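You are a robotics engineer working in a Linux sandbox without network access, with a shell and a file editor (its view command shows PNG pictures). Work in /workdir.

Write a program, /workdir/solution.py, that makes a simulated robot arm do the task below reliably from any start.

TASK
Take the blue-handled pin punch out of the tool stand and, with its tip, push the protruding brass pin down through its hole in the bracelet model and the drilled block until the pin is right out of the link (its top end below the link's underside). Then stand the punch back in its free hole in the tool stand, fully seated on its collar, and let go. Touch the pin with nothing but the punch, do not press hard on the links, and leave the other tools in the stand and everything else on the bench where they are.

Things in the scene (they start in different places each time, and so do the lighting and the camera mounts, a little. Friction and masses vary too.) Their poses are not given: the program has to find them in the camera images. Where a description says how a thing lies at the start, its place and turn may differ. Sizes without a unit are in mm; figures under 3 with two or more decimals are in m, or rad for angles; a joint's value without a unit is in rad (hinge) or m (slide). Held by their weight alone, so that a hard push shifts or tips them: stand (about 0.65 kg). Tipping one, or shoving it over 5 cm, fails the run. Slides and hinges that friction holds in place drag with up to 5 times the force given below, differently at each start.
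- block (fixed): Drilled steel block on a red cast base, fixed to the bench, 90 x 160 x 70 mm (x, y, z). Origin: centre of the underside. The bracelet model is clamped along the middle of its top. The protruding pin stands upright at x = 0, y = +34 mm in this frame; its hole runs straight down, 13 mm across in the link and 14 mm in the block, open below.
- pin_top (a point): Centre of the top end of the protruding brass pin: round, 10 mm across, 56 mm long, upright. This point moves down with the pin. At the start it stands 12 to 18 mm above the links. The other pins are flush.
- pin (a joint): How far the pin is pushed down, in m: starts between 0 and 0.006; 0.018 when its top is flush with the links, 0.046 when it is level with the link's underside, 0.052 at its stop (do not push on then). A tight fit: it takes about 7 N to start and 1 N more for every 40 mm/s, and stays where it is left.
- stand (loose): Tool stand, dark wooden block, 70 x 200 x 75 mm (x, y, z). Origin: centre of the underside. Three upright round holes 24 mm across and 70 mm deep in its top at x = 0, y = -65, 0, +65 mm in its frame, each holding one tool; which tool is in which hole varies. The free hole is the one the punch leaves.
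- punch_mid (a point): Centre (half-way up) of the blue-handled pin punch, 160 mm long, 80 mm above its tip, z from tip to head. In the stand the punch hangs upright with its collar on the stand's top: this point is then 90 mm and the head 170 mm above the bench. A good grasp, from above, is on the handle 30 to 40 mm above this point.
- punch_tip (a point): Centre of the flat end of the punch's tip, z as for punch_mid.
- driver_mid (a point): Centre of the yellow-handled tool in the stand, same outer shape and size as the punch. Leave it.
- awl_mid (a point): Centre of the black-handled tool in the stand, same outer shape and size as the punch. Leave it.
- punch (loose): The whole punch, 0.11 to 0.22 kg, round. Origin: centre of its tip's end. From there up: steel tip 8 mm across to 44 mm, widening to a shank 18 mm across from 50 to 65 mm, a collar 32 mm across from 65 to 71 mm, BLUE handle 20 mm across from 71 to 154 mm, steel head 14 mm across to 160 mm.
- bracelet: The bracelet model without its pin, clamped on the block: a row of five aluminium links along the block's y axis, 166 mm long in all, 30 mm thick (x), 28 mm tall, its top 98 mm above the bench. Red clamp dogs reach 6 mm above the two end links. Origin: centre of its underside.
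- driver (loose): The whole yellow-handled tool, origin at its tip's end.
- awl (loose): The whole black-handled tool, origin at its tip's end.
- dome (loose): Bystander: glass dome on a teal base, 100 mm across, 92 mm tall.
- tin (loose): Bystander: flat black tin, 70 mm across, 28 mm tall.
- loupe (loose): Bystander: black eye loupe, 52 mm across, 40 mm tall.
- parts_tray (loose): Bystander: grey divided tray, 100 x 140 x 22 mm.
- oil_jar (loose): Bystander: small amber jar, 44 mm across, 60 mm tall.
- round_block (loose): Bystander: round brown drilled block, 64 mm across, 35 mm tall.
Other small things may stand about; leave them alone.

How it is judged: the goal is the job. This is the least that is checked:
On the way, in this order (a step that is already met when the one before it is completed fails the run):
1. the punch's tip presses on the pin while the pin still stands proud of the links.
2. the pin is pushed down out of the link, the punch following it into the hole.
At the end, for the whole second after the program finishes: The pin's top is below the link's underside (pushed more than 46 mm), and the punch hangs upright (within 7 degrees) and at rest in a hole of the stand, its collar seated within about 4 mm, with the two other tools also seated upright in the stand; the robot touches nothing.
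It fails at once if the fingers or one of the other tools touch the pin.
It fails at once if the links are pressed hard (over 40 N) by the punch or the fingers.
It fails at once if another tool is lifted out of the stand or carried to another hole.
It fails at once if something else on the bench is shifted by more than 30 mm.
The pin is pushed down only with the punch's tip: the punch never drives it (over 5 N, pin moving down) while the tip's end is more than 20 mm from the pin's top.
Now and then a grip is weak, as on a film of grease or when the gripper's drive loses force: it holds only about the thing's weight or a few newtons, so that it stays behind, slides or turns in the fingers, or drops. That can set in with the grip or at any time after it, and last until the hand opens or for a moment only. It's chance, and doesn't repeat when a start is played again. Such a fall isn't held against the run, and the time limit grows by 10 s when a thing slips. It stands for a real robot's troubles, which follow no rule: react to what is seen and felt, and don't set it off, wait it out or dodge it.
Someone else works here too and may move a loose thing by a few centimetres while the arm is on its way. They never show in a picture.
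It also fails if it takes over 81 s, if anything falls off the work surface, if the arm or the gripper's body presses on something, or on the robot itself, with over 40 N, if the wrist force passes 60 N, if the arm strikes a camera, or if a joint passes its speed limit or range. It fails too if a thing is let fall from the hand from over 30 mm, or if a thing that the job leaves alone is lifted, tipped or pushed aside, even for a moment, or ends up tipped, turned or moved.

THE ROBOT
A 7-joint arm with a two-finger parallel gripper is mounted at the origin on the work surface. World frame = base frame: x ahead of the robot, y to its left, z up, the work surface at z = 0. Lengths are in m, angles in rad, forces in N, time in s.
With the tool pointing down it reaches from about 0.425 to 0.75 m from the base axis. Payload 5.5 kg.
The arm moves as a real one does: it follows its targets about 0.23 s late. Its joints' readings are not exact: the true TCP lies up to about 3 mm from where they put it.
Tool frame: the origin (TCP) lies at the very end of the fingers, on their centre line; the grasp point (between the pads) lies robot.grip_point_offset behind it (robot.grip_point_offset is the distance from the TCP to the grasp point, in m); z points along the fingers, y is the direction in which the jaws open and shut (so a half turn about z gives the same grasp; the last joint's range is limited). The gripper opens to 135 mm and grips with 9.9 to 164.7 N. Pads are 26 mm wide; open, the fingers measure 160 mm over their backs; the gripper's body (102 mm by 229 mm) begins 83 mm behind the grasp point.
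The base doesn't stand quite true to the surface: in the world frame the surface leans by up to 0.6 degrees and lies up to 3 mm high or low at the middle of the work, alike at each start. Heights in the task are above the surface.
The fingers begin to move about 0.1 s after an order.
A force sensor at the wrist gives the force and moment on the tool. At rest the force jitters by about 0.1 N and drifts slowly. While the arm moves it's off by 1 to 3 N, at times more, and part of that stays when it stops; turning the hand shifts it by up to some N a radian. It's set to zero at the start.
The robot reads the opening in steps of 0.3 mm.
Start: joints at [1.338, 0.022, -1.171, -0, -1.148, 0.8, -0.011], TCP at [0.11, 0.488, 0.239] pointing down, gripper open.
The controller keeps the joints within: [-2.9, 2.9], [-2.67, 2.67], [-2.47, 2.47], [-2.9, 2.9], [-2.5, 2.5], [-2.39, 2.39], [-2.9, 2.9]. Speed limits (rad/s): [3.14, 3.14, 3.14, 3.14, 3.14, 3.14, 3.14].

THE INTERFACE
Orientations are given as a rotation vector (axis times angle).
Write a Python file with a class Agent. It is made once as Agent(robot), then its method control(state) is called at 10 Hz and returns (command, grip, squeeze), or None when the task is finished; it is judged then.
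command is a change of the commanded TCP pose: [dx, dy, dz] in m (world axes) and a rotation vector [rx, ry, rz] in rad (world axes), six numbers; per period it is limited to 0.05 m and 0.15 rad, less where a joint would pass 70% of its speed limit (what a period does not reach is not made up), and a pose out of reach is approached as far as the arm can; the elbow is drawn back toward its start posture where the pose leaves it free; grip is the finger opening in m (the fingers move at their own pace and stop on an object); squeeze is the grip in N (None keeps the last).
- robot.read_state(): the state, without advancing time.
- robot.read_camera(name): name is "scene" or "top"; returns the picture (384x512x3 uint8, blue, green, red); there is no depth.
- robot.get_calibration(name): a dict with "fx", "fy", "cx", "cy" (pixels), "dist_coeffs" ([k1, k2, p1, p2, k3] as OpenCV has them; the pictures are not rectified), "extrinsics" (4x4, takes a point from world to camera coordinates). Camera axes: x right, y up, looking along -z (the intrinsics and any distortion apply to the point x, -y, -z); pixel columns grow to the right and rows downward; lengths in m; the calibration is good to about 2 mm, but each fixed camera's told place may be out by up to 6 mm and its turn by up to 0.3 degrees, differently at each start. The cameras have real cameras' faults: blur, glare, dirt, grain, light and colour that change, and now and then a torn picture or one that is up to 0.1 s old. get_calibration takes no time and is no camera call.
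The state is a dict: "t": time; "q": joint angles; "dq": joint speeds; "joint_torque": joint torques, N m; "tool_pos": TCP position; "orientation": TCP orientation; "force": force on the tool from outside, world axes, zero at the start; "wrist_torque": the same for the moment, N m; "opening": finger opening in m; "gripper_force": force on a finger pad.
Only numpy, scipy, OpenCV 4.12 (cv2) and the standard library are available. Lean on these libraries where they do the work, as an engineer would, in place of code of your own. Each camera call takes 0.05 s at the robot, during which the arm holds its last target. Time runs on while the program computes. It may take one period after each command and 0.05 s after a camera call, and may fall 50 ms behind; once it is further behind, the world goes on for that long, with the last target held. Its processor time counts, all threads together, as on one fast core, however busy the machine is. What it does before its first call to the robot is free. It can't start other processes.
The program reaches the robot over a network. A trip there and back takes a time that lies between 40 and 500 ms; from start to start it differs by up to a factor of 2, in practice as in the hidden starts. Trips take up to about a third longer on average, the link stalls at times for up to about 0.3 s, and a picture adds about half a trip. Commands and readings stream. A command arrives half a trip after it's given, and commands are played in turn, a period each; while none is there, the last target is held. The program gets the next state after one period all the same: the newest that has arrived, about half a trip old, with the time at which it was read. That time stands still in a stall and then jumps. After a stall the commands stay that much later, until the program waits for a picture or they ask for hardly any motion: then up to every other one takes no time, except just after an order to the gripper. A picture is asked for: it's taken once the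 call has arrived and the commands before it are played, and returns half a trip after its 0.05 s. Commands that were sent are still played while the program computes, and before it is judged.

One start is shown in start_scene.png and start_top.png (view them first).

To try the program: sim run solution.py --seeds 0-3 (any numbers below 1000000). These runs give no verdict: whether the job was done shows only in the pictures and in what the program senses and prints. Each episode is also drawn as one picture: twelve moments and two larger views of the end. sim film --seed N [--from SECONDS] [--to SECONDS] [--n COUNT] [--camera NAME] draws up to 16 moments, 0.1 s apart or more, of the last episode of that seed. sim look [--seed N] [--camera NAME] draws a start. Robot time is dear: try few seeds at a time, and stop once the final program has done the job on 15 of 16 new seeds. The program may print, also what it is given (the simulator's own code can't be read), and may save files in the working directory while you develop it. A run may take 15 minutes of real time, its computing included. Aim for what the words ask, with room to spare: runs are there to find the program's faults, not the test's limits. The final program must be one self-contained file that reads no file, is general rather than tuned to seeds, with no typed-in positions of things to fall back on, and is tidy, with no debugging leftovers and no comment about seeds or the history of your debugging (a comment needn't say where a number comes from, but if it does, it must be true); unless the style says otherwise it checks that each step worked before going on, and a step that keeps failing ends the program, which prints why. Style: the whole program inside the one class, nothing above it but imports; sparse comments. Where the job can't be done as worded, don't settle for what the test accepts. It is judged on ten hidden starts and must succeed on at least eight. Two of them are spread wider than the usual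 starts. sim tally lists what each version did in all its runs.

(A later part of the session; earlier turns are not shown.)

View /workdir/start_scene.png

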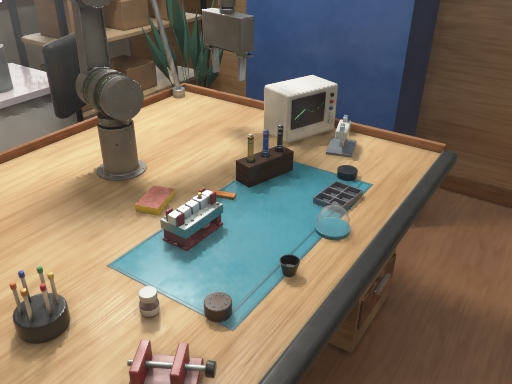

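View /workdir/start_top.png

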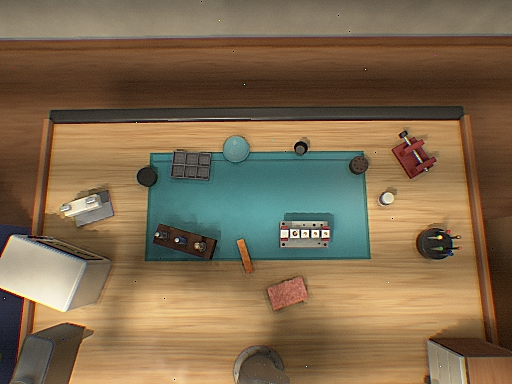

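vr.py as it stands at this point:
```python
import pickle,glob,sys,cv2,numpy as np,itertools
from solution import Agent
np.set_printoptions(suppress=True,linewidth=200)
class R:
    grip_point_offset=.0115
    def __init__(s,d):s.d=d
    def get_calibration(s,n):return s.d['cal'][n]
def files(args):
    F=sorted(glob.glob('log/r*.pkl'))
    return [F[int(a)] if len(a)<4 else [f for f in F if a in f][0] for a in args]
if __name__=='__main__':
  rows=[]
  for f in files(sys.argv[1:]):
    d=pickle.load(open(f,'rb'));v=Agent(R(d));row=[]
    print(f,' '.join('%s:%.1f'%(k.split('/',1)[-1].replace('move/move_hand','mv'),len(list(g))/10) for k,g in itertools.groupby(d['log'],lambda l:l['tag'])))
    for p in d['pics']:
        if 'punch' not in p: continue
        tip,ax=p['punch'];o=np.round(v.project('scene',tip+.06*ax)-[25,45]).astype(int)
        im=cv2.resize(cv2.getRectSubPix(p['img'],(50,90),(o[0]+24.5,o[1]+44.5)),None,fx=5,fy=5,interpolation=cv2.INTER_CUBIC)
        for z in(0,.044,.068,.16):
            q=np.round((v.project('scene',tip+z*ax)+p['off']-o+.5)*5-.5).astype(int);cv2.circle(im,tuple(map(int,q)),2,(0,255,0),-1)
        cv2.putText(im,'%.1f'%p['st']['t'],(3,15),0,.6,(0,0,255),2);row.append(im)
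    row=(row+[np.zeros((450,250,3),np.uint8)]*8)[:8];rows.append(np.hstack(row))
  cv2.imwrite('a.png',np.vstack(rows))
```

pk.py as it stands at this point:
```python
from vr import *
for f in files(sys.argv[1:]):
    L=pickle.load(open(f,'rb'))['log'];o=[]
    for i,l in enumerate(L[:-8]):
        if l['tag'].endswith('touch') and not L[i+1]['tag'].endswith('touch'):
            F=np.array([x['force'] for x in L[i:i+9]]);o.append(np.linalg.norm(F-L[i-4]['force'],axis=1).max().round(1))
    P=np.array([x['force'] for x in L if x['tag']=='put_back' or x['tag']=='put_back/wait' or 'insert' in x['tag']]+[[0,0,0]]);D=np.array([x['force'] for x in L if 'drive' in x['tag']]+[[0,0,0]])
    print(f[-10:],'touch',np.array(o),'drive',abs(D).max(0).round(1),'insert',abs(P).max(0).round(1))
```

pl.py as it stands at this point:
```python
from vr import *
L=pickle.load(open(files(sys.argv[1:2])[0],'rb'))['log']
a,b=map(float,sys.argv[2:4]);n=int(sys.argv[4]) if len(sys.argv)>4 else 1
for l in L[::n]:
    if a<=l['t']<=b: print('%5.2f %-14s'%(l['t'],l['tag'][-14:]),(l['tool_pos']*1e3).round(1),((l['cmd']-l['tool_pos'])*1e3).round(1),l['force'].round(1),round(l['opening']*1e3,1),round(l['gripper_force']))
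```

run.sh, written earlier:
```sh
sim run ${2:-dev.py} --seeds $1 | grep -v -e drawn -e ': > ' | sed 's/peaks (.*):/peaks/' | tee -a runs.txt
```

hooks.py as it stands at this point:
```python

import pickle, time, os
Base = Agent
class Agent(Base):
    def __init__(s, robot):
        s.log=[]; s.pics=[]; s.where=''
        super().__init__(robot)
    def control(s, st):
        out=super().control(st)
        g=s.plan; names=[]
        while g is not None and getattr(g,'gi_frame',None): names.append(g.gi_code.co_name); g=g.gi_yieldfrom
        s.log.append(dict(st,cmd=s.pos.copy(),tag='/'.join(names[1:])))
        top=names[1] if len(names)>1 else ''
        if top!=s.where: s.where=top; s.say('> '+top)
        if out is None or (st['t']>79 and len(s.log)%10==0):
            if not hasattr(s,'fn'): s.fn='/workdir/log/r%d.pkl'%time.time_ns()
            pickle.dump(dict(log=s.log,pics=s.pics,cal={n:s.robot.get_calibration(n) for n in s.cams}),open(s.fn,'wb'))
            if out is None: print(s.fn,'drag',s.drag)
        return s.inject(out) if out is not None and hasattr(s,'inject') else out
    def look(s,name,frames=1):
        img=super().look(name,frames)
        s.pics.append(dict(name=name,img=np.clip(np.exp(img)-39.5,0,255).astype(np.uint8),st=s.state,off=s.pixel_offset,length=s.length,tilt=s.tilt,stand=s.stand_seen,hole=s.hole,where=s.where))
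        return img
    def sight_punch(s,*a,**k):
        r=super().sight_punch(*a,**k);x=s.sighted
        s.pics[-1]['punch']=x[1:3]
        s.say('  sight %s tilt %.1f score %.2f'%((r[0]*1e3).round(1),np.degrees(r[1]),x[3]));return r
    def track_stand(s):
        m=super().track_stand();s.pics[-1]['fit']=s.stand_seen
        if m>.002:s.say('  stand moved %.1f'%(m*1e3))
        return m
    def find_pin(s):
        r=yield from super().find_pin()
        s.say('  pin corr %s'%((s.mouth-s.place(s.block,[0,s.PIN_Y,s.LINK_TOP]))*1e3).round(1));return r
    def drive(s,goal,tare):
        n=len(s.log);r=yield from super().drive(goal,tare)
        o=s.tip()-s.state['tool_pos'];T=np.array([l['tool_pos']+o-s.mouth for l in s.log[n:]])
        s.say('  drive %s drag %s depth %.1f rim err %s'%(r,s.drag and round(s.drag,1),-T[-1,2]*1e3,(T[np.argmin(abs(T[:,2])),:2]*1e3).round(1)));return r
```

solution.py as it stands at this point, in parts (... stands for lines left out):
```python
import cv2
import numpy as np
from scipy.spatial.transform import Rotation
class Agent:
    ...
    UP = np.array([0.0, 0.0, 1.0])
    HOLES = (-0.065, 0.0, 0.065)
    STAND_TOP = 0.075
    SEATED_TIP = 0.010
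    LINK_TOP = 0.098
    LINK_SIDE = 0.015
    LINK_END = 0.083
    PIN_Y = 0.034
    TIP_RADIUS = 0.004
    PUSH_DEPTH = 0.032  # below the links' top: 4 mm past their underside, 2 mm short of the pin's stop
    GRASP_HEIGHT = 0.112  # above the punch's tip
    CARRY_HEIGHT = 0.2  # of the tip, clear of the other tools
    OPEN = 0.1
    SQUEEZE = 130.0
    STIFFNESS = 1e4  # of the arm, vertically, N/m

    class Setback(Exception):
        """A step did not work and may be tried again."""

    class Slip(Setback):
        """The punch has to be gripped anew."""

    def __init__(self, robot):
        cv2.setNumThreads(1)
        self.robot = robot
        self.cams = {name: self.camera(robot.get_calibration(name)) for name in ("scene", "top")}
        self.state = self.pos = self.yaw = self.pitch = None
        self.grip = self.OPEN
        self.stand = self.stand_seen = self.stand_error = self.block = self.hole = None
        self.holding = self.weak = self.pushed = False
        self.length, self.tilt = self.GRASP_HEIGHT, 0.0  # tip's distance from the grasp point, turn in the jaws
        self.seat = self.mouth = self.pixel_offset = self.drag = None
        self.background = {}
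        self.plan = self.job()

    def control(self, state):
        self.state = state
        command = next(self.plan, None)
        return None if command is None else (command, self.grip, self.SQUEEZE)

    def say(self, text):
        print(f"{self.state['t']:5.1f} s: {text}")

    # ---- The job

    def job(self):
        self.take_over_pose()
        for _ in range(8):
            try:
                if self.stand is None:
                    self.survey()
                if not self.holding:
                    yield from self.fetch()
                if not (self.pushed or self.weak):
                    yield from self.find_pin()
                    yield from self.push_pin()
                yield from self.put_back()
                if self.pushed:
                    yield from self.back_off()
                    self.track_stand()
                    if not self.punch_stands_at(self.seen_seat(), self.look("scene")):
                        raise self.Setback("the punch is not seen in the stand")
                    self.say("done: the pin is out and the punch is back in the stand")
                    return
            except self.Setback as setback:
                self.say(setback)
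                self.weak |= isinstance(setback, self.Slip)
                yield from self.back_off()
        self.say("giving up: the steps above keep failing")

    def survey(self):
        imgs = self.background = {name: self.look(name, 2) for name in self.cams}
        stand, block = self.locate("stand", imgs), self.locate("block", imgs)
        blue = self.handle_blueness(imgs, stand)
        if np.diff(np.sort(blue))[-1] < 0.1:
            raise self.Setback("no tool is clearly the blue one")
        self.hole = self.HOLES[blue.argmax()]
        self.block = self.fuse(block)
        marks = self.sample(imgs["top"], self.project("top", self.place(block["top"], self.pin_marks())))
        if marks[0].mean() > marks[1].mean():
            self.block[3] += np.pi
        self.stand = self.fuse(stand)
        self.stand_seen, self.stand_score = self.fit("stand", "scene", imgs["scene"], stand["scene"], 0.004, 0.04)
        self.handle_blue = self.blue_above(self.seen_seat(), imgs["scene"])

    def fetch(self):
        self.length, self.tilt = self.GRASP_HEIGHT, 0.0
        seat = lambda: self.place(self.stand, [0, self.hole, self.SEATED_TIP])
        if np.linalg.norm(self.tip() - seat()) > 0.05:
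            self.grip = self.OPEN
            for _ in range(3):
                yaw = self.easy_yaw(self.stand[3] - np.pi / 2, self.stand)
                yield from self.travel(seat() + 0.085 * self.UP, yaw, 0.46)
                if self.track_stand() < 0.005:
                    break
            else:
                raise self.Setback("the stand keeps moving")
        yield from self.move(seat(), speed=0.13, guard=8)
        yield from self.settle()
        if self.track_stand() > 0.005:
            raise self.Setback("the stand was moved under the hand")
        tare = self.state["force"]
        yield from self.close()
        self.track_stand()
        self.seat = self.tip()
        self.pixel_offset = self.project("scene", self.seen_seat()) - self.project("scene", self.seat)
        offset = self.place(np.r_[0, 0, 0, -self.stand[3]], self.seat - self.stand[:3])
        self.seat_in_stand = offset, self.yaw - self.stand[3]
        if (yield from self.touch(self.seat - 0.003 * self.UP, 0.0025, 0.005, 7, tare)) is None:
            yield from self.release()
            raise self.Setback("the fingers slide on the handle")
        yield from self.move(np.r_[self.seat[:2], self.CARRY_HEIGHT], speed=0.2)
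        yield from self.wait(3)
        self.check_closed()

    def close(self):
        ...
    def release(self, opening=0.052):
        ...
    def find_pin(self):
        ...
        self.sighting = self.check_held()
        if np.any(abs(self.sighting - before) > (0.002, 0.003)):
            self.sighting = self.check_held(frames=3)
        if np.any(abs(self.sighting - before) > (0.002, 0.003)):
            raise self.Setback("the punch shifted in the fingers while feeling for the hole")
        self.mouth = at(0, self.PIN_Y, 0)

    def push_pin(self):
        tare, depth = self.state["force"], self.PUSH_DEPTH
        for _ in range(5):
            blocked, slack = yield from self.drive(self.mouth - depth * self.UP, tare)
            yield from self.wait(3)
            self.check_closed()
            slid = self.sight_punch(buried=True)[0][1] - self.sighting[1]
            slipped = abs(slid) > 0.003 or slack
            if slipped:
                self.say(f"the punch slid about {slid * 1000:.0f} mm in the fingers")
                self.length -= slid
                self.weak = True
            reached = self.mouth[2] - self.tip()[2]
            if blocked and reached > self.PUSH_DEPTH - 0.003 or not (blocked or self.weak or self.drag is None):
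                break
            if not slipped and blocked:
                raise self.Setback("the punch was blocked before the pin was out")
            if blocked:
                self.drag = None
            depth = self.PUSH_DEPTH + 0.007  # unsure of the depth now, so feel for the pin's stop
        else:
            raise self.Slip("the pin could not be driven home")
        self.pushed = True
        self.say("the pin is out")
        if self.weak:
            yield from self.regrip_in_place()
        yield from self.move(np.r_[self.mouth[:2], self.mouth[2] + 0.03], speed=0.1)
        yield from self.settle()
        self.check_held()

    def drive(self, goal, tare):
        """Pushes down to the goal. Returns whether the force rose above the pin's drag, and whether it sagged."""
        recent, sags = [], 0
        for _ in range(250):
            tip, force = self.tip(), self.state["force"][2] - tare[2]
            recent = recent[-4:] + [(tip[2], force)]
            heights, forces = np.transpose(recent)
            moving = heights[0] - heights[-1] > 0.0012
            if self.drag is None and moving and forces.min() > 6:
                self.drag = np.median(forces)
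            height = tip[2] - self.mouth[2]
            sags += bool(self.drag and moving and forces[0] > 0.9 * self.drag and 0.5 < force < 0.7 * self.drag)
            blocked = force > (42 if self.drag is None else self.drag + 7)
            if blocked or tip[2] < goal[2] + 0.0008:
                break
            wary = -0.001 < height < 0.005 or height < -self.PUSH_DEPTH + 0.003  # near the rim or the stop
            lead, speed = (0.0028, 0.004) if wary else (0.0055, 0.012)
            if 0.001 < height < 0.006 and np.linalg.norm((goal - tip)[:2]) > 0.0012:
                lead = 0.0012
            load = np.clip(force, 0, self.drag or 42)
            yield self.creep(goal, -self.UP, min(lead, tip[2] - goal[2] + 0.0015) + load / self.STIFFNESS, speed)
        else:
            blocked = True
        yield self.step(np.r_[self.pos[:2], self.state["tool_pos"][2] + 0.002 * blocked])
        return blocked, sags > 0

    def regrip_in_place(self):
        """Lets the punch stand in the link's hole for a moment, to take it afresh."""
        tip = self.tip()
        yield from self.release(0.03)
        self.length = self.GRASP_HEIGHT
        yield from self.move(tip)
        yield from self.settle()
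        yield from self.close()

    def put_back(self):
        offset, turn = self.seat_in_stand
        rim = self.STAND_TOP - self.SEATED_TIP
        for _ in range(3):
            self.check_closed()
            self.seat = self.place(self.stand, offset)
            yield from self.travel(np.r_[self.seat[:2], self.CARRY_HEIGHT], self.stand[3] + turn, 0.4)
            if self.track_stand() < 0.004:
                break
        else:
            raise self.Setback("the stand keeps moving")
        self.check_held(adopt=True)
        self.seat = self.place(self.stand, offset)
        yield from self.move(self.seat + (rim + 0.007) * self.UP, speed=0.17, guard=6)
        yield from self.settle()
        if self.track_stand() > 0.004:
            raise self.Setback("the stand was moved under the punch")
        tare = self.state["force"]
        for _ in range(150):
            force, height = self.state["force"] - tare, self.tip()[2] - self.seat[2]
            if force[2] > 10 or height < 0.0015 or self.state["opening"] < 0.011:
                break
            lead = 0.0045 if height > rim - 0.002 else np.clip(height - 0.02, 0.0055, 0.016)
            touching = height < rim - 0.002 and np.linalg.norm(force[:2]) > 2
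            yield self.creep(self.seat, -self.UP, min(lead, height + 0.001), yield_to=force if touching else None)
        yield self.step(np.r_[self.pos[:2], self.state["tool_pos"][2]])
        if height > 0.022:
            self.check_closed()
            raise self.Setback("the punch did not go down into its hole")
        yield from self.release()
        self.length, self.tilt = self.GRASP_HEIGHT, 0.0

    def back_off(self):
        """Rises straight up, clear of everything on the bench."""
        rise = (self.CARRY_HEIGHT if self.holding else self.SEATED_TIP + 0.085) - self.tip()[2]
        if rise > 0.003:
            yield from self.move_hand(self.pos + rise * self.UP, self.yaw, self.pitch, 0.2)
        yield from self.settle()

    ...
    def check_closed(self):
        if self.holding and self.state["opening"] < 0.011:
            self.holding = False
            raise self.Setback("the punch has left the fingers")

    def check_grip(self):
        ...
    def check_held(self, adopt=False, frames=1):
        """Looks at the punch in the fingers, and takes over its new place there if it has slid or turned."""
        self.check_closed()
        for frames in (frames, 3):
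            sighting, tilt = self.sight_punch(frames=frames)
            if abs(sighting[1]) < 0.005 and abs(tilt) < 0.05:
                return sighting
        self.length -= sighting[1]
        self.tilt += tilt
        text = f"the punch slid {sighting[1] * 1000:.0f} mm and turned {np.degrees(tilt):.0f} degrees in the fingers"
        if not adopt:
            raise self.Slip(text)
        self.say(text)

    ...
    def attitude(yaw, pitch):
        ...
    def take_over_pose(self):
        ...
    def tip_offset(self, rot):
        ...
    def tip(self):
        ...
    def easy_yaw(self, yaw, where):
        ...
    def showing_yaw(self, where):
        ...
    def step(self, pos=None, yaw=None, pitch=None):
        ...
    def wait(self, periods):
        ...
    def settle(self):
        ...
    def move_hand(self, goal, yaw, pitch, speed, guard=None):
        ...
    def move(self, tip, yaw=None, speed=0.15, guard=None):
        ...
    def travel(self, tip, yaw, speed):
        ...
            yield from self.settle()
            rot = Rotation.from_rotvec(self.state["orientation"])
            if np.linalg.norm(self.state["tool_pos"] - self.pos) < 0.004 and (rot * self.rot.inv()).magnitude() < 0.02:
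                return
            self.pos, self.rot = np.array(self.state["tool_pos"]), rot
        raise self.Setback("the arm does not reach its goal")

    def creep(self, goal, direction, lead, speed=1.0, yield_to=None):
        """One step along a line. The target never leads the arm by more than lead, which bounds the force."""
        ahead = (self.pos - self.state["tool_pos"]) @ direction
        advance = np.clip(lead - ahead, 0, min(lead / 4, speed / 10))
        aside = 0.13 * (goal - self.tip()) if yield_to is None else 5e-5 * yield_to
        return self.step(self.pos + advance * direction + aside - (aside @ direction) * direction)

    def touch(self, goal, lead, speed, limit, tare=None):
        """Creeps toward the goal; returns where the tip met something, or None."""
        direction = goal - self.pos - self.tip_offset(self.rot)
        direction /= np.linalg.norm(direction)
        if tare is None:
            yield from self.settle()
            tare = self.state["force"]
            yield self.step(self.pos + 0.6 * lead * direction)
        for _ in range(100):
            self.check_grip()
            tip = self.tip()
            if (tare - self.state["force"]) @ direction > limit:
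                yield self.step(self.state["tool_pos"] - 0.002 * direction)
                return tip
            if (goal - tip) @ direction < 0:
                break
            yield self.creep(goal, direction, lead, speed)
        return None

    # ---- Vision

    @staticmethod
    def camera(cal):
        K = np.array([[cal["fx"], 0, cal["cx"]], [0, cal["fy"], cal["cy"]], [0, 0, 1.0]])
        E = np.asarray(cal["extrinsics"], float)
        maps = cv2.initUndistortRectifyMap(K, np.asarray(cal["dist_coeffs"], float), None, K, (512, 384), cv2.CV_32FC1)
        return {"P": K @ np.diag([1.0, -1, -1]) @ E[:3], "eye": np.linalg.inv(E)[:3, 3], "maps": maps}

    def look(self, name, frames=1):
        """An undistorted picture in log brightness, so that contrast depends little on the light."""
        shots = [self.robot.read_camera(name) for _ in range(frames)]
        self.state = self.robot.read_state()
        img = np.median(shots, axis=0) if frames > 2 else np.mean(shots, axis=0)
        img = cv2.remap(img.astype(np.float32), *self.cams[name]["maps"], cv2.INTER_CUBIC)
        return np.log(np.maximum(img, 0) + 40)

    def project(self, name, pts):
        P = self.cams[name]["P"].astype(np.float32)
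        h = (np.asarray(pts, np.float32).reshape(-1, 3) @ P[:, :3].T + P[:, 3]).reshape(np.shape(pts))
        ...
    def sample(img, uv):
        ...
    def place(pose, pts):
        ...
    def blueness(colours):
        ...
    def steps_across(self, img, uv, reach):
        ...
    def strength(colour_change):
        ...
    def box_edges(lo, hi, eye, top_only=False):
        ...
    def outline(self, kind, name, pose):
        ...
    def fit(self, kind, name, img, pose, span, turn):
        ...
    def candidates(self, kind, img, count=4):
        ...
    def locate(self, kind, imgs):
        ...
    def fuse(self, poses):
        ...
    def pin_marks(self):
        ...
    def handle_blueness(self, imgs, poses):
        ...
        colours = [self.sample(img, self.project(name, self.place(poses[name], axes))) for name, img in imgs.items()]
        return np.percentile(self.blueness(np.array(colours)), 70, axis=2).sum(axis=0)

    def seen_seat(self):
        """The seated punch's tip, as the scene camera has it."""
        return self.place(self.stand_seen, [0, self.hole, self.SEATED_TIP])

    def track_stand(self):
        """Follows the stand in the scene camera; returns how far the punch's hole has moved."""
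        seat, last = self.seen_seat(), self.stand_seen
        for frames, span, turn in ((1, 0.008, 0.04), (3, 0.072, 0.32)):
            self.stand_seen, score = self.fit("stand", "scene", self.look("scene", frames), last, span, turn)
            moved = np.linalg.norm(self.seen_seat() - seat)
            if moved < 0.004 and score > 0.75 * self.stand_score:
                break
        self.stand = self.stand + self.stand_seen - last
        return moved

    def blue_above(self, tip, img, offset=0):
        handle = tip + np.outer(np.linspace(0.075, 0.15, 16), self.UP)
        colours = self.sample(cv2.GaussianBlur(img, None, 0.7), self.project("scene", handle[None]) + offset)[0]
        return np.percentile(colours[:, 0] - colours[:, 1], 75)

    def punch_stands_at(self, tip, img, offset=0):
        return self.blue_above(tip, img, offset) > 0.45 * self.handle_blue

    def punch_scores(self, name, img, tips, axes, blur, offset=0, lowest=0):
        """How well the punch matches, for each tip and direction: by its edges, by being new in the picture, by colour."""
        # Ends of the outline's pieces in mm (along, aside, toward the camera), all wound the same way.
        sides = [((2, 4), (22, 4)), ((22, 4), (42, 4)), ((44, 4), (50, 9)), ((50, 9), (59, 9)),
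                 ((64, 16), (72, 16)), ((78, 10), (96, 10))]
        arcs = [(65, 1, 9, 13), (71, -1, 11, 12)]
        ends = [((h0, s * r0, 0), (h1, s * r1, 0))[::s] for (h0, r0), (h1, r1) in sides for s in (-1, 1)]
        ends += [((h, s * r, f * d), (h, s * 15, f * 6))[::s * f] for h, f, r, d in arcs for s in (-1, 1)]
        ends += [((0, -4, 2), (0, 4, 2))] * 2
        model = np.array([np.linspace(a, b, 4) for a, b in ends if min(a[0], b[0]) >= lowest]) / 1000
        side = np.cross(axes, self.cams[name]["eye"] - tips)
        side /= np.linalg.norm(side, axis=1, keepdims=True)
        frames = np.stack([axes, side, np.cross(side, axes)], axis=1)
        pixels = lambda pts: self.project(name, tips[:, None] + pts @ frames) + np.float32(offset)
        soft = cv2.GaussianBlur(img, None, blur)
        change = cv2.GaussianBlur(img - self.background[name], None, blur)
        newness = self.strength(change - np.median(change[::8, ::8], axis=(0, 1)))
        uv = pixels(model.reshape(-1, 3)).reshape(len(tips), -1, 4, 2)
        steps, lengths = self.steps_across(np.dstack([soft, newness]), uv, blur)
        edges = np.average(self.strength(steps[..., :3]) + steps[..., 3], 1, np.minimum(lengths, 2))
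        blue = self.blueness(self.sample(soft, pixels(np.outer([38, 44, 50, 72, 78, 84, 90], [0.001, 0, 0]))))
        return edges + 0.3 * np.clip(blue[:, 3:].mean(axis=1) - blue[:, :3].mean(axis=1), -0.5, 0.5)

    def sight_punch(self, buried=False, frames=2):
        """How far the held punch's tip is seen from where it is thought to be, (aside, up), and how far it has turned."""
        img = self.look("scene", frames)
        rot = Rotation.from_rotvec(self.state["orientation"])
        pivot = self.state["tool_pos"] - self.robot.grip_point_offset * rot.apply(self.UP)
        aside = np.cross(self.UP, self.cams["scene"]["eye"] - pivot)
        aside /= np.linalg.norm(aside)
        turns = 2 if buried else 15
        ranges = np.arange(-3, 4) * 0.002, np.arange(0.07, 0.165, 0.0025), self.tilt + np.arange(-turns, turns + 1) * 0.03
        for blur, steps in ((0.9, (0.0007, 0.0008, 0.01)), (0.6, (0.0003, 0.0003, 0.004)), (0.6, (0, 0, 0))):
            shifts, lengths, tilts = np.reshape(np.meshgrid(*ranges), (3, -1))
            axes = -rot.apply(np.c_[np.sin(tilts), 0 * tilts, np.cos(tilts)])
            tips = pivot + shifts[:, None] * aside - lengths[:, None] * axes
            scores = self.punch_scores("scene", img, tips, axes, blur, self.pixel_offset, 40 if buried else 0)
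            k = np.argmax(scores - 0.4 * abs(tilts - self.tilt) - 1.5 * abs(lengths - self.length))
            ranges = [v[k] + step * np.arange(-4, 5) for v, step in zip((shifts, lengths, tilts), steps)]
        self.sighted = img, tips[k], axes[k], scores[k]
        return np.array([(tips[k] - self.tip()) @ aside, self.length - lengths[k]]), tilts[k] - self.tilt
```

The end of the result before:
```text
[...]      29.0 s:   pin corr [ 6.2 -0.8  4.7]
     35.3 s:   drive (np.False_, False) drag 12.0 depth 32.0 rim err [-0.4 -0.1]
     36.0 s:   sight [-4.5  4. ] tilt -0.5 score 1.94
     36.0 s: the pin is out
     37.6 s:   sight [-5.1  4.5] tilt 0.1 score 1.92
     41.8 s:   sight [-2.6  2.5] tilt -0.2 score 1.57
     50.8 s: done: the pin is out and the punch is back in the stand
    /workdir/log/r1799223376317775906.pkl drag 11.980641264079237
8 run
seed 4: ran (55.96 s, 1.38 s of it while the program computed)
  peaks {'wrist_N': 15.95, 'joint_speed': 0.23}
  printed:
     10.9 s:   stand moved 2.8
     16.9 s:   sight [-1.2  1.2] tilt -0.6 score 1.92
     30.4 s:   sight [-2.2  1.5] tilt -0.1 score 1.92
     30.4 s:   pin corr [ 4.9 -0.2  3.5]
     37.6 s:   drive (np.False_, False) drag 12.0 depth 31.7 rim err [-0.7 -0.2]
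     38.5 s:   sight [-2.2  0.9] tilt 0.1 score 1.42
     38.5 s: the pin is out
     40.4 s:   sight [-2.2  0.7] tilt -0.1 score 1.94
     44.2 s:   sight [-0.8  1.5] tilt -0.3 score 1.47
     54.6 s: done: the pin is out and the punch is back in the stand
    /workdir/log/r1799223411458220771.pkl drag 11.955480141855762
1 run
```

```bash
cd /workdir; cat > gf.py <<'E'
from vr import *
for f in sorted(glob.glob('log/r*.pkl'))[int(sys.argv[1]):]:
    L=pickle.load(open(f,'rb'))['log'];H=[l for l in L if 'find_pin' in l['tag'] or 'push' in l['tag']]
    if H: print(f[-10:],min(l['gripper_force'] for l in H).__round__(1),sorted({round(l['opening']*1e3,1) for l in H}))
E
python3 gf.py 0; python3 pk.py -1 -2 -3 -4 -5 -6 -7 -8 -9; ls -t pics | head -3
```

```bash
cd /workdir; cp $(ls -t pics/film_*_11.png | head -1) a.png
```

View /workdir/a.png

```text
363444.pkl 130.0 [18.7]
293244.pkl 129.9 [18.4, 18.7]
372474.pkl 129.8 [18.7]
644652.pkl 130.0 [18.7]
205564.pkl 130.0 [18.7]
787204.pkl 130.0 [18.7]
972478.pkl 130.0 [18.7]
679907.pkl 129.9 [18.7]
653365.pkl 129.9 [18.7]
678919.pkl 129.9 [18.7]
943805.pkl 129.9 [18.7]
464789.pkl 129.9 [18.7]
976216.pkl 129.6 [18.7]
377793.pkl 130.0 [18.7]
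359157.pkl 129.9 [18.7]
413070.pkl 130.0 [18.7]
775906.pkl 130.0 [18.7]
220771.pkl 129.6 [18.7]
220771.pkl touch [16.9  7.2  7.8 13.2] drive [ 2.9  1.3 10.9] insert [1.1 0.4 1.8]
775906.pkl touch [19.3  5.6  9.3 13.7] drive [ 2.8  1.1 11. ] insert [1.9 1.2 1.8]
413070.pkl touch [ 9.2  8.2 10.7 10.5] drive [2.2 1.2 9.2] insert [0.5 1.  2.4]
359157.pkl touch [22.5  6.3 12.1 15. ] drive [ 2.4  2.1 10.9] insert [0.5 0.6 2. ]
377793.pkl touch [ 9.9  5.3  9.6 11.2] drive [ 2.8  1.3 11.1] insert [0.5 0.6 1.9]
976216.pkl touch [13.8  8.   6.8  9.1] drive [ 2.2  1.3 11. ] insert [0.7 0.4 1.8]
464789.pkl touch [17.8  6.5 11.2 10.6] drive [ 2.7  2.8 10.8] insert [1.9 0.6 1.9]
943805.pkl touch [19.4  7.4 12.1 16.1] drive [ 2.8  2.7 10.2] insert [0.6 0.5 2.6]
678919.pkl touch [ 9.1  6.6 10.8 14.2] drive [ 3.   3.3 10.5] insert [1.  0.6 2. ]
film_36_4.png
film_35_17.png
film_35_16.png
```

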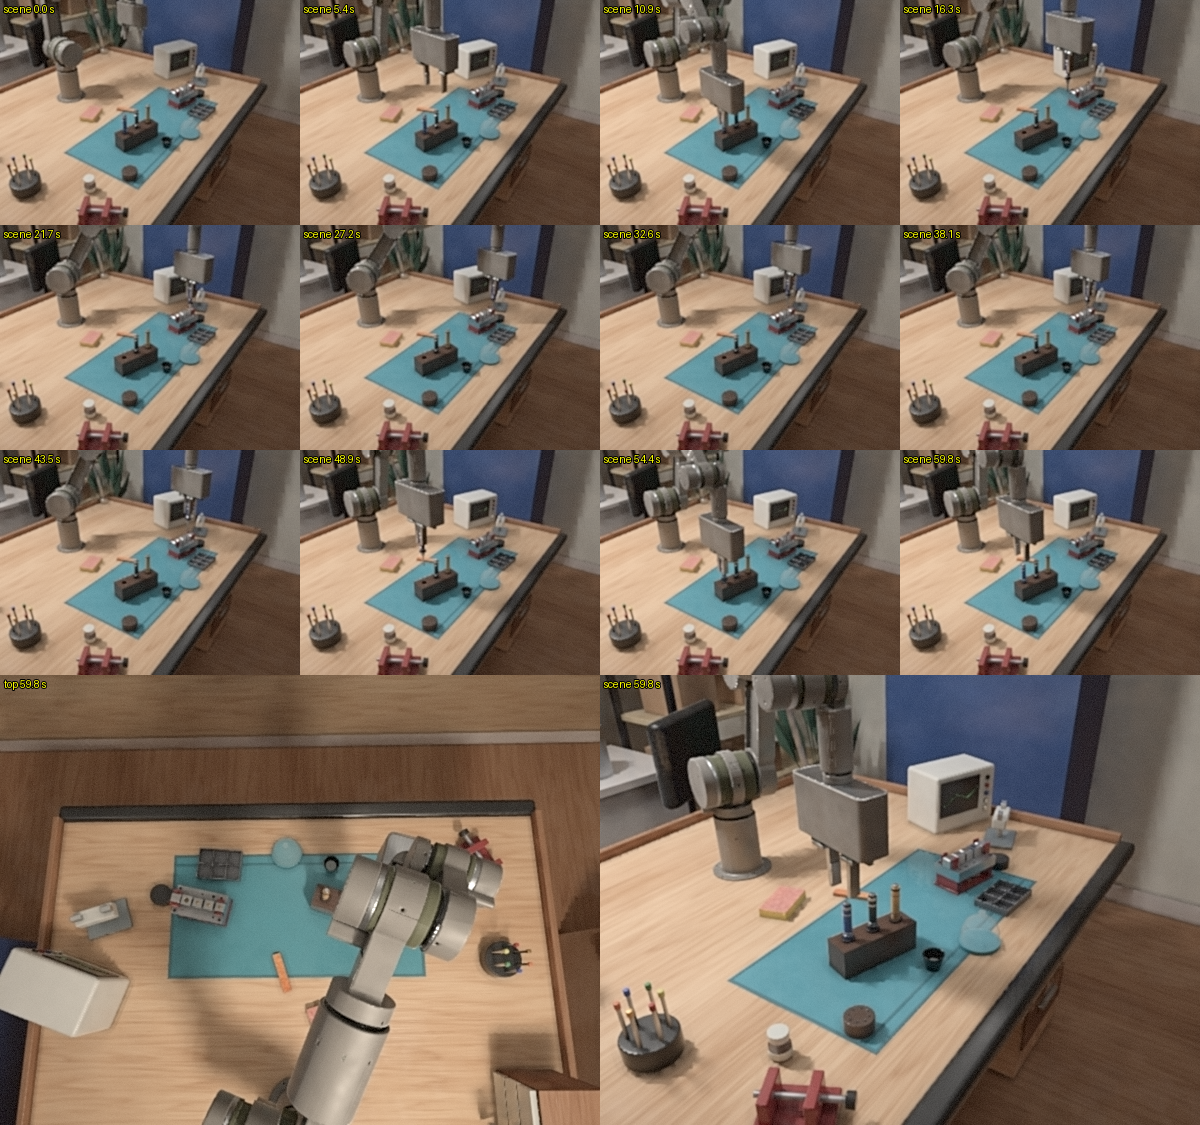

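```bash
cd /workdir; cat > inj.py <<'E'

class Agent(Agent):
    w=None
    def inject(s,out):
        tag=s.log[-1]['tag']
        if s.w is None and 'drive' in tag and s.tip()[2]<s.mouth[2]-.006: s.w=0
        if s.w is not None and s.w>=0:
            if s.grip>0.001: s.w=-1; return out
            s.w+=1
            g=0.0190+0.0001*min(s.w//3,11)
            if s.w%3==0 and s.w<45: print('inj',round(g*1e3,2),round(s.state['opening']*1e3,1),round(s.state['gripper_force'],1),s.state['force'].round(1))
            return out[0],g,9.9
        return out
E
cat solution.py hooks.py inj.py > fault.py; sh run.sh 20 fault.py
```

```text
seed 20: stopped at 75.75 s: the force at the wrist passed 60 N (75.75 s, 1.25 s of it while the program computed)
  peaks {'wrist_N': 60.3, 'joint_speed': 0.26}
  printed:
     15.2 s:   sight [ 0.3 -0.5] tilt 0.0 score 1.46
     31.7 s:   sight [ 0.5 -0.5] tilt -0.3 score 1.49
     31.7 s:   pin corr [-1.3  1.2 -1.3]
     56.9 s:   drive (True, False) drag 8.7 depth -0.3 rim err [ 0.  -0.1]
     57.8 s:   sight [ 0.6 -3.5] tilt 0.0 score 1.45
     57.8 s: the punch slid about -3 mm in the fingers
    inj 19.1 19.6 9.3 [-1.6  0.1  2.6]
    inj 19.2 19.6 9.9 [-0.1  0.   7.2]
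    inj 19.3 19.6 9.9 [-0.1 -0.1  7.2]
    inj 19.4 19.6 9.9 [-0.2  0.   7.3]
    inj 19.5 19.6 9.9 [-0.1  0.3  7.4]
    inj 19.6 19.6 9.7 [-0.5  0.3  7.2]
    inj 19.7 19.6 8.0 [-0.6  0.2  7.3]
    inj 19.8 19.6 5.9 [-0.6 -0.   7.4]
    inj 19.9 20.0 4.3 [-0.   0.3  7.1]
    inj 20.0 20.0 2.9 [-0.2  0.1  5.5]
    inj 20.1 20.0 0.8 [-0.   0.2  1.3]
    inj 20.1 20.0 1.0 [0.1 0.2 1.8]
    inj 20.1 20.0 0.5 [0. 0. 1.]
    inj 20.1 20.0 0.2 [0.1 0.1 0.5]
     66.5 s:   drive (np.False_, True) drag 8.5 depth 38.2 rim err [-4.2  3.3]
     67.4 s:   sight [-0.8 20. ] tilt -0.2 score 1.31
     67.4 s: the punch slid about 21 mm in the fingers
     71.3 s:   drive (np.False_, False) drag 8.5 depth 38.2 rim err [0.2 0.6]
     72.2 s:   sight [-0.4 13.1] tilt 0.7 score 0.92
     72.2 s: the punch slid about 14 mm in the fingers
     73.8 s:   drive (np.True_, False) drag 8.5 depth 34.6 rim err [ 0.3 -0.2]
     74.7 s:   sight [-5.  10.4] tilt 0.0 score 0.77
     74.7 s: the punch slid about 11 mm in the fingers
     75.6 s:   drive (np.True_, False) drag None depth 24.3 rim err [ 0.6 -0.4]
1 run
```

```bash
cd /workdir; sed -i "s/if out is None or (st\['t'\]>79 and len(s.log)%10==0):/if out is None or len(s.log)%50==0:/" hooks.py; cat solution.py hooks.py > dev.py; sh run.sh 20; python3 pl.py -1 31 46 2
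```

```text
seed 20: stopped at 81.00 s: out of time (81.0 s, 1.43 s of it while the program computed)
  peaks {'wrist_N': 11.37, 'joint_speed': 0.26}
  printed:
     15.2 s:   sight [ 0.3 -0.5] tilt 0.0 score 1.46
     31.7 s:   sight [ 0.5 -0.5] tilt -0.3 score 1.51
     31.7 s:   pin corr [-1.3  1.2 -1.3]
     56.9 s:   drive (True, False) drag 8.7 depth -0.6 rim err [ 0.3 -0.2]
     57.9 s:   sight [ 0.7 -1. ] tilt -0.1 score 1.56
     57.9 s: the punch was blocked before the pin was out
     61.0 s:   sight [-0. -0.] tilt 0.0 score 1.44
     77.5 s:   sight [0.5 0.6] tilt -0.7 score 1.45
     77.5 s:   pin corr [-1.4  1.8 -1.4]
1 run
31.04 ind_pin/settle [ 615.  -224.9  227.6] [ 0.1 -1.  -5.4] [ 0.3 -0.2 -0.4] 18.7 130
31.26 ind_pin/settle [ 614.5 -224.8  224. ] [ 0.6 -1.  -1.8] [-0.1 -0.  -1.8] 18.7 130
31.93 in/drive/drive [ 615.2 -225.2  221.7] [-0.1 -0.9 -1.9] [-0.1 -0.  -1.5] 18.7 130
32.13 in/drive/drive [ 615.3 -225.2  221.5] [-0.1 -1.1 -4.1] [-0.2 -0.  -1.2] 18.7 130
32.33 in/drive/drive [ 615.3 -225.2  219.5] [-0.2 -1.4 -4.6] [ 0.3  0.1 -1.6] 18.7 130
32.53 in/drive/drive [ 615.3 -225.4  217.6] [-0.2 -1.3 -5. ] [ 0.   0.  -1.2] 18.7 130
32.72 in/drive/drive [ 615.4 -226.   216.4] [-0.3 -0.8 -5.5] [-0.2  0.4 -1.5] 18.7 130
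32.92 in/drive/drive [ 615.5 -226.2  214.3] [-0.5 -0.6 -5.7] [-0.3  0.3  0.4] 18.7 130
33.13 in/drive/drive [ 615.6 -226.3  213.4] [-0.7 -0.4 -6.4] [-1.9  0.9  7.4] 18.7 130
33.32 in/drive/drive [ 615.7 -226.3  211.6] [-1.1 -0.3 -6.4] [-1.8  0.7  7.2] 18.7 130
33.50 in/drive/drive [ 615.8 -226.4  209.9] [-1.5 -0.1 -6.3] [-1.7  0.7  7.1] 18.7 130
33.73 in/drive/drive [ 616.  -226.5  208.1] [-2.   0.1 -6.4] [-1.8  0.6  7.5] 18.7 130
33.93 in/drive/drive [ 616.2 -226.5  206.3] [-2.5  0.3 -6.4] [-1.8  0.6  7.2] 18.7 130
34.11 in/drive/drive [ 616.3 -226.6  204.9] [-3.1  0.5 -6.4] [-1.7  0.6  7.2] 18.7 130
34.33 in/drive/drive [ 616.5 -226.6  203. ] [-3.7  0.8 -4.5] [-1.8  0.8  7.4] 18.7 130
34.52 in/drive/drive [ 616.6 -226.7  201.9] [-4.4  1.1 -3.4] [-1.8  0.8  7. ] 18.7 130
34.73 in/drive/drive [ 616.6 -226.7  201.1] [-5.   1.3 -2.6] [-0.7  0.5  7.1] 18.7 130
34.93 in/drive/drive [ 616.4 -226.6  201. ] [-5.4  1.5 -2.5] [-0.2 -0.   7.1] 18.7 130
35.12 in/drive/drive [ 616.3 -226.5  201. ] [-5.8  1.6 -2.5] [ 0.6 -0.2  6.4] 18.7 130
35.30 in/drive/drive [ 616.1 -226.5  201. ] [-6.2  1.8 -2.5] [ 1.4 -0.5  6. ] 18.7 130
35.53 in/drive/drive [ 615.4 -226.2  201. ] [-5.9  1.7 -2.5] [ 1.2 -0.7  5.9] 18.7 130
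35.71 in/drive/drive [ 615.  -226.1  201. ] [-5.8  1.7 -3.3] [ 1.5 -0.7  5.8] 18.7 130
35.93 in/drive/drive [ 614.5 -225.9  201. ] [-5.3  1.5 -3.5] [ 1.4 -0.8  6. ] 18.7 130
36.13 in/drive/drive [ 614.1 -225.7  201. ] [-5.   1.4 -3.6] [ 1.6 -0.8  6.9] 18.7 130
36.33 in/drive/drive [ 614.  -225.7  200.6] [-4.9  1.4 -3.6] [ 1.8 -0.7  7.1] 18.7 130
36.53 in/drive/drive [ 613.8 -225.6  200.3] [-4.7  1.3 -3.6] [ 1.8 -0.9  7. ] 18.7 130
36.73 in/drive/drive [ 613.8 -225.6  200.1] [-4.6  1.3 -3.6] [ 1.5 -0.9  7. ] 18.7 130
36.94 in/drive/drive [ 613.8 -225.6  199.7] [-4.5  1.3 -3.6] [ 1.7 -0.5  7.1] 18.7 130
37.13 in/drive/drive [ 613.8 -225.6  199.5] [-4.5  1.3 -3.7] [ 1.6 -0.5  7.2] 18.7 130
37.33 in/drive/drive [ 613.8 -225.6  199.2] [-4.4  1.3 -3.6] [ 1.4 -0.5  7. ] 18.7 130
37.54 in/drive/drive [ 613.8 -225.6  199. ] [-4.4  1.3 -3.7] [ 1.2 -0.7  7.2] 18.7 130
37.73 in/drive/drive [ 613.8 -225.6  198.8] [-4.3  1.3 -3.6] [ 1.2 -0.4  7.1] 18.7 130
37.93 in/drive/drive [ 613.8 -225.6  198.6] [-4.3  1.3 -3.6] [ 1.  -0.3  7. ] 18.7 130
38.14 in/drive/drive [ 613.8 -225.6  198.5] [-4.2  1.3 -3.6] [ 0.9 -0.3  7.1] 18.7 130
38.32 in/drive/drive [ 613.8 -225.6  198.4] [-4.2  1.2 -3.6] [ 0.7 -0.5  7. ] 18.7 130
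38.52 in/drive/drive [ 613.8 -225.6  198.4] [-4.2  1.2 -3.6] [ 0.6 -0.3  7. ] 18.7 130
38.73 in/drive/drive [ 613.8 -225.6  198.3] [-4.1  1.3 -3.6] [ 0.4 -0.2  7.1] 18.7 130
38.94 in/drive/drive [ 613.8 -225.6  198.3] [-4.1  1.2 -3.6] [ 0.5 -0.2  6.9] 18.7 130
39.12 in/drive/drive [ 613.9 -225.6  198.3] [-4.   1.2 -3.6] [ 0.6 -0.1  7. ] 18.7 130
39.34 in/drive/drive [ 613.9 -225.6  198.3] [-4.   1.2 -3.6] [ 0.4 -0.4  7. ] 18.7 130
39.52 in/drive/drive [ 613.9 -225.6  198.3] [-4.   1.2 -3.6] [ 0.5 -0.2  7. ] 18.7 130
39.73 in/drive/drive [ 613.9 -225.6  198.3] [-3.9  1.2 -3.6] [ 0.2 -0.3  7. ] 18.7 130
39.93 in/drive/drive [ 613.9 -225.6  198.3] [-3.9  1.2 -3.6] [ 0.3 -0.2  7. ] 18.7 130
40.13 in/drive/drive [ 613.9 -225.6  198.3] [-3.8  1.2 -3.7] [ 0.4 -0.2  6.9] 18.7 130
40.33 in/drive/drive [ 613.8 -225.6  198.3] [-3.8  1.2 -3.6] [ 0.4 -0.3  7. ] 18.7 130
40.53 in/drive/drive [ 613.9 -225.6  198.3] [-3.8  1.2 -3.7] [ 0.6 -0.2  7.1] 18.7 130
40.73 in/drive/drive [ 613.9 -225.6  198.3] [-3.7  1.2 -3.6] [ 0.5 -0.2  6.9] 18.7 130
40.93 in/drive/drive [ 613.9 -225.6  198.3] [-3.7  1.2 -3.7] [ 0.3 -0.3  7. ] 18.7 130
41.13 in/drive/drive [ 613.9 -225.6  198.3] [-3.6  1.2 -3.6] [ 0.4 -0.2  7. ] 18.7 130
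41.33 in/drive/drive [ 613.9 -225.6  198.3] [-3.6  1.2 -3.6] [ 0.5 -0.1  7. ] 18.7 130
41.52 in/drive/drive [ 613.9 -225.6  198.3] [-3.6  1.2 -3.6] [ 0.3 -0.3  6.9] 18.7 130
41.73 in/drive/drive [ 613.9 -225.6  198.3] [-3.5  1.2 -3.6] [ 0.5 -0.2  6.8] 18.7 130
41.94 in/drive/drive [ 613.9 -225.6  198.3] [-3.5  1.2 -3.6] [ 0.4 -0.4  7. ] 18.7 130
42.13 in/drive/drive [ 613.8 -225.6  198.3] [-3.4  1.2 -3.6] [ 0.4 -0.3  6.9] 18.7 130
42.23 in/drive/drive [ 613.9 -225.6  198.3] [-3.4  1.2 -3.6] [ 0.4 -0.3  7. ] 18.7 130
42.52 in/drive/drive [ 613.9 -225.6  198.3] [-3.4  1.2 -3.6] [ 0.4 -0.3  7. ] 18.7 130
42.73 in/drive/drive [ 613.9 -225.6  198.3] [-3.3  1.2 -3.6] [ 0.7 -0.2  6.9] 18.7 130
42.92 in/drive/drive [ 613.8 -225.6  198.3] [-3.3  1.2 -3.6] [ 0.3 -0.3  7. ] 18.7 130
43.12 in/drive/drive [ 613.8 -225.6  198.3] [-3.2  1.2 -3.6] [ 0.5 -0.3  6.9] 18.7 130
43.33 in/drive/drive [ 613.8 -225.6  198.3] [-3.2  1.2 -3.6] [ 0.5 -0.3  7. ] 18.7 130
43.51 in/drive/drive [ 613.9 -225.6  198.3] [-3.2  1.2 -3.6] [ 0.5 -0.2  7. ] 18.7 130
43.73 in/drive/drive [ 613.9 -225.6  198.3] [-3.1  1.2 -3.6] [ 0.5 -0.2  7.1] 18.7 130
43.93 in/drive/drive [ 613.9 -225.6  198.3] [-3.1  1.2 -3.7] [ 0.3 -0.2  6.9] 18.7 130
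44.13 in/drive/drive [ 613.9 -225.6  198.3] [-3.   1.2 -3.6] [ 0.3 -0.3  6.9] 18.7 130
44.33 in/drive/drive [ 613.9 -225.6  198.3] [-3.   1.2 -3.6] [ 0.3 -0.3  6.9] 18.7 130
44.53 in/drive/drive [ 613.9 -225.6  198.3] [-3.   1.2 -3.6] [ 0.4 -0.2  6.9] 18.7 130
44.72 in/drive/drive [ 613.8 -225.6  198.3] [-2.9  1.2 -3.6] [ 0.4 -0.2  6.9] 18.7 130
44.92 in/drive/drive [ 613.9 -225.6  198.3] [-2.9  1.2 -3.6] [ 0.5 -0.3  6.9] 18.7 130
45.13 in/drive/drive [ 613.9 -225.6  198.3] [-2.8  1.2 -3.6] [ 0.4 -0.2  6.9] 18.7 130
45.33 in/drive/drive [ 613.9 -225.6  198.3] [-2.8  1.2 -3.6] [ 0.5 -0.3  7.1] 18.7 130
45.52 in/drive/drive [ 613.8 -225.6  198.3] [-2.8  1.2 -3.6] [ 0.4 -0.2  7. ] 18.7 130
45.73 in/drive/drive [ 613.9 -225.6  198.3] [-2.7  1.2 -3.6] [ 0.4 -0.3  6.9] 18.7 130
45.92 in/drive/drive [ 613.9 -225.6  198.3] [-2.7  1.2 -3.6] [ 0.6 -0.4  7.1] 18.7 130
```

```bash
cd /workdir; python3 - <<'E'
s=open('solution.py').read()
def rep(a,b):
    global s
    assert s.count(a)==1,(a,s.count(a));s=s.replace(a,b)
def sub(a,b,new):
    global s
    i=s.index(a);j=s.index(b,i);s=s[:i]+new+s[j:]
sub('    PUSH_DEPTH','    def __init__','''    STOP_DEPTH = 0.034  # of the pin's top below the links' top; their underside is at 0.028
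    PUSH_DEPTH = 0.032
    GRASP_HEIGHT = 0.112  # above the punch's tip
    CARRY_HEIGHT = 0.2  # of the tip, clear of the other tools
    OPEN = 0.1
    SQUEEZE = 130.0
    STIFFNESS = 1e4  # of the arm, vertically, in N/m

    class Setback(Exception):
        """A step did not work and may be tried again."""

    class Slip(Setback):
        """The punch has to be gripped anew."""

    class Failure(Exception):
        """The job cannot go on."""

''')
sub('        self.state = self.pos','    def survey','''        self.background = {}
        self.state = self.pos = self.rot = self.yaw = self.pitch = None
        self.fresh = True
        self.grip = self.OPEN
        self.stand = self.stand_seen = self.hole = self.handle_blue = self.seat_in_stand = None
        self.block = self.mouth = self.drag = None
        self.pixel_offset = self.sighting = None
        self.holding = self.weak = self.lost = self.pushed = False
        self.length, self.tilt = self.GRASP_HEIGHT, 0.0  # the tip's distance from the grasp point; turn in the jaws
        self.plan = self.job()

    def control(self, state):
        self.fresh = self.state is None or state["t"] > self.state["t"]
        self.state = state
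        try:
            command = next(self.plan, None)
        except self.Failure as failure:
            self.say(f"giving up: {failure}")
            return None
        return None if command is None else (command, self.grip, self.SQUEEZE)

    def say(self, text):
        print(f"{self.state['t']:5.1f} s: {text}")

    # ---- The job

    def job(self):
        self.take_over_pose()
        for attempt in range(6):
            try:
                if attempt:
                    yield from self.back_off()
                if self.stand is None:
                    self.survey()
                if self.holding:
                    self.check_held(adopt=True)
                elif self.lost:
                    yield from self.recover()
                while not (self.pushed and self.holding):
                    if self.holding and self.weak:
                        yield from self.put_back()
                    if not self.holding:
                        yield from self.fetch()
                    if not self.pushed:
                        yield from self.find_pin()
                        yield from self.push_pin()
                yield from self.put_back()
                yield from self.back_off()
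                if not self.punch_in_stand():
                    raise self.Failure("the punch was let go in its hole but is not seen there")
                self.say("done: the pin is out and the punch is back in the stand")
                return
            except self.Setback as setback:
                self.say(setback)
                self.weak |= isinstance(setback, self.Slip)
        yield from self.back_off()
        raise self.Failure("the steps above keep failing")

''')
rep("self.stand_seen, self.stand_score = self.fit","self.stand_seen, _ = self.fit")
sub('''        self.seat = self.tip()
        self.pixel_offset''','    def close','''        tip = self.tip()
        self.pixel_offset = self.project("scene", self.seen_seat()) - self.project("scene", tip)
        self.seat_in_stand = self.place(np.r_[0, 0, 0, -self.stand[3]], tip - self.stand[:3]), self.yaw - self.stand[3]
        try:
            if (yield from self.touch(tip - 0.003 * self.UP, 0.0025, 0.005, 7, tare)) is None:
                raise self.Slip("the fingers slide on the handle")
        except self.Slip:
            yield from self.release()
            raise
        yield from self.move(np.r_[tip[:2], self.CARRY_HEIGHT], speed=0.2)
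        yield from self.wait(3)
        self.check_closed()

    def recover(self):
        """Looks for a punch that has left the fingers, and takes it again if it stands in the link's hole."""
        self.grip, self.lost = self.OPEN, False
        self.length, self.tilt = self.GRASP_HEIGHT, 0.0
        if self.punch_in_stand():
            return
        if self.mouth is not None:
            tip = self.mouth - self.STOP_DEPTH * self.UP
            if self.pushed and self.punch_stands_at(tip, self.pixel_offset):
                yield from self.travel(tip + 0.085 * self.UP, self.yaw, 0.2)
                yield from self.grip_in_link(tip)
                yield from self.back_off()
                self.check_held(adopt=True)
                return
        raise self.Failure("the punch has fallen, and cannot be taken up lying")

''')
sub('    def push_pin','    def put_back','''    def push_pin(self):
        tare, depth = self.state["force"], self.PUSH_DEPTH
        for attempt in range(5):
            blocked, sagged = yield from self.drive(self.mouth - depth * self.UP, tare)
            yield from self.wait(3)
            self.check_closed()
            slid = self.sight_punch(buried=True)[0][1] - self.sighting[1]
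            slipped = abs(slid) > 0.004 or sagged
            if slipped:
                self.say(f"the punch slid about {slid * 1000:.0f} mm in the fingers")
                self.length -= slid
                self.weak = True
            at_stop = blocked and self.mouth[2] - self.tip()[2] > self.STOP_DEPTH - (0.01 if self.weak else 0.004)
            if at_stop or not (blocked or self.weak or self.drag is None):
                break
            if self.weak or not blocked:
                depth = self.STOP_DEPTH + 0.008  # the depth is in doubt, so feel for the stop
                if blocked:
                    self.drag = None
            elif attempt == 0:
                self.say("the punch is blocked: centring it again")
                yield from self.move(np.r_[self.mouth[:2], self.tip()[2] + 0.005])
                yield from self.settle()
            else:
                raise self.Setback("the punch was blocked before the pin was out")
        else:
            raise self.Slip("the pin could not be driven home")
        self.pushed = True
        self.say("the pin is out")
        if self.weak:
            yield from self.release(0.03)
            yield from self.grip_in_link(self.mouth - self.STOP_DEPTH * self.UP)
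        yield from self.move(self.mouth + 0.03 * self.UP, speed=0.1)
        yield from self.settle()
        self.check_held(adopt=True)

    def drive(self, goal, tare):
        """Pushes down to the goal. Returns whether the force rose above the pin's drag, and whether it sagged."""
        recent, sagged, pauses = [], False, 0
        for _ in range(250):
            tip, force = self.tip(), self.state["force"][2] - tare[2]
            recent = recent[-4:] + [(tip[2], force)]
            heights, forces = np.transpose(recent)
            moving = heights[0] - heights[-1] > 0.0012
            if self.drag is None and moving and forces.min() > 6:
                self.drag = np.median(forces)
            if self.drag and moving and forces[0] > 0.9 * self.drag and force < 0.6 * self.drag:
                sagged = True
            blocked = force > (40 if self.drag is None else self.drag + 7)
            if blocked or tip[2] < goal[2] + 0.0008:
                break
            height = tip[2] - self.mouth[2]
            near_rim, near_stop = -0.001 < height < 0.005, height < (0.009 if self.weak else 0.005) - self.STOP_DEPTH
            lead, speed = (0.0028, 0.004) if near_rim or near_stop else (0.0055, 0.012)
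            if self.drag is None and force > 15:
                lead, speed = 0.0028, 0.003
            if near_rim and height > 0.001 and np.linalg.norm((goal - tip)[:2]) > 0.0012 and pauses < 15:
                speed, pauses = 0, pauses + 1
            load = np.clip(force, 0, self.drag or 40)
            yield self.creep(goal, -self.UP, min(lead, tip[2] - goal[2] + 0.0015) + load / self.STIFFNESS, speed)
        else:
            raise self.Setback("the push does not get on")
        yield self.step(np.r_[self.pos[:2], self.state["tool_pos"][2] + 0.002 * blocked])
        return blocked, sagged

    def grip_in_link(self, tip):
        """Takes the punch afresh while it stands on the pin in the link's hole; low down, as it may lean."""
        self.length = self.GRASP_HEIGHT - 0.018
        yield from self.move(tip, speed=0.1, guard=8)
        yield from self.settle()
        yield from self.close()

''')
i=s.index('    def put_back');j=s.index('    def back_off')
s=s[:i]+s[i:j].replace('self.seat =','seat =').replace('self.seat[','seat[').replace('self.seat +','seat +').replace('self.seat,','seat,')+s[j:]
rep('''            self.holding = False
            raise self.Setback("the punch has left''','''            self.holding, self.lost = False, True
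            raise self.Setback("the punch has left''')
rep('''            if abs(sighting[1]) < 0.005 and abs(tilt) < 0.05:''','''            if abs(sighting[1]) < 0.007 and abs(tilt) * shows < 0.035:''')
rep('''        self.check_closed()
        for frames in (frames, 3):''','''        self.check_closed()
        shows = abs(self.rot.apply([1, 0, 0]) @ self.across_view(self.pos))
        for frames in (frames, 3):''')
rep('''        self.tilt += tilt
''','''        self.tilt += tilt if abs(tilt) * shows > 0.02 else 0
''')
rep('''        aside = np.cross(self.UP, self.cams["scene"]["eye"] - pivot)
        aside /= np.linalg.norm(aside)
''','''        aside = self.across_view(pivot)
''')
rep('''    def sight_punch(''','''    def across_view(self, point):
        aside = np.cross(self.UP, self.cams["scene"]["eye"] - point)
        return aside / np.linalg.norm(aside)

    def sight_punch(''')
rep("np.arange(0.07, 0.165, 0.0025)","np.arange(0.08, 0.165, 0.0025)")
sub('    def creep','        aside = 0.13','''    def creep(self, goal, direction, lead, speed=1.0, yield_to=None):
        """One step along a line. Beyond lead ahead of the arm the target only inches on, which bounds a knock."""
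        ahead = (self.pos - self.state["tool_pos"]) @ direction
        least = 0.00025 if self.fresh and ahead < lead + 0.005 else 0
        advance = min(max(lead - ahead, least), max(lead / 4, least), speed / 10)
''')
sub('    def track_stand','    def blue_above','''    def track_stand(self):
        """Follows the stand in the scene camera; returns how far the punch's hole has moved."""
        seat, last = self.seen_seat(), self.stand_seen
        for frames, turn in ((1, 0.08), (3, 0.4)):
            img = self.look("scene", frames)
            near, near_score = self.fit("stand", "scene", img, last, 0.004, 0.0)
            far, far_score = self.fit("stand", "scene", img, last, 0.068, turn)
            self.stand_seen = far if far_score > 1.05 * near_score else near
            moved = np.linalg.norm(self.seen_seat() - seat)
            if moved < 0.004:
                break
        self.stand = self.stand + self.stand_seen - last
        return moved

''')
sub('    def punch_stands_at','    def punch_scores','''    def punch_stands_at(self, tip, offset=0):
        return self.blue_above(tip, self.look("scene", 2), offset) > 0.45 * self.handle_blue

    def punch_in_stand(self):
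        self.track_stand()
        return self.punch_stands_at(self.seen_seat())

''')
open('solution.py','w').write(s)
E
cat > tt.py <<'E'
from vr import *
import time
f=lambda im:np.log(im.astype(np.float32)+40)
rng=np.random.default_rng(0);E=[];T=[];N=[]
for fn in sorted(glob.glob('log/r*.pkl'))[4:]:
    d=pickle.load(open(fn,'rb'));v=Agent(R(d))
    for p in [p for p in d['pics'] if 'fit' in p][:6]:
        v.look=lambda n,k=1:f(p['img']);v.hole=p['hole']
        for mv in(0,1):
            a=rng.uniform(0,6.3);r=rng.uniform(.008,.05)*mv
            v.stand_seen=p['fit']+[r*np.cos(a),r*np.sin(a),0,rng.uniform(-.25,.25)*mv*rng.integers(2)];v.stand=v.stand_seen.copy()
            t=time.time();v.track_stand();e=np.linalg.norm(v.seen_seat()-v.place(p['fit'],[0,v.hole,.01]))*1e3
            (E if mv else N).append(e);T.append(time.time()-t)
            if e>4:print(fn[-10:],p['st']['t'],mv,round(r,3),round(e,1))
print(len(E),np.percentile(E,[50,90,100]),np.percentile(N,[50,90,100]),np.mean(T[::2]),np.mean(T[1::2]))
E
python3 tt.py
```

```text
99 [0.3665515  0.70903547 2.68094098] [0.         0.         0.66565396] 0.07495382819512877 0.3260636498229672
```

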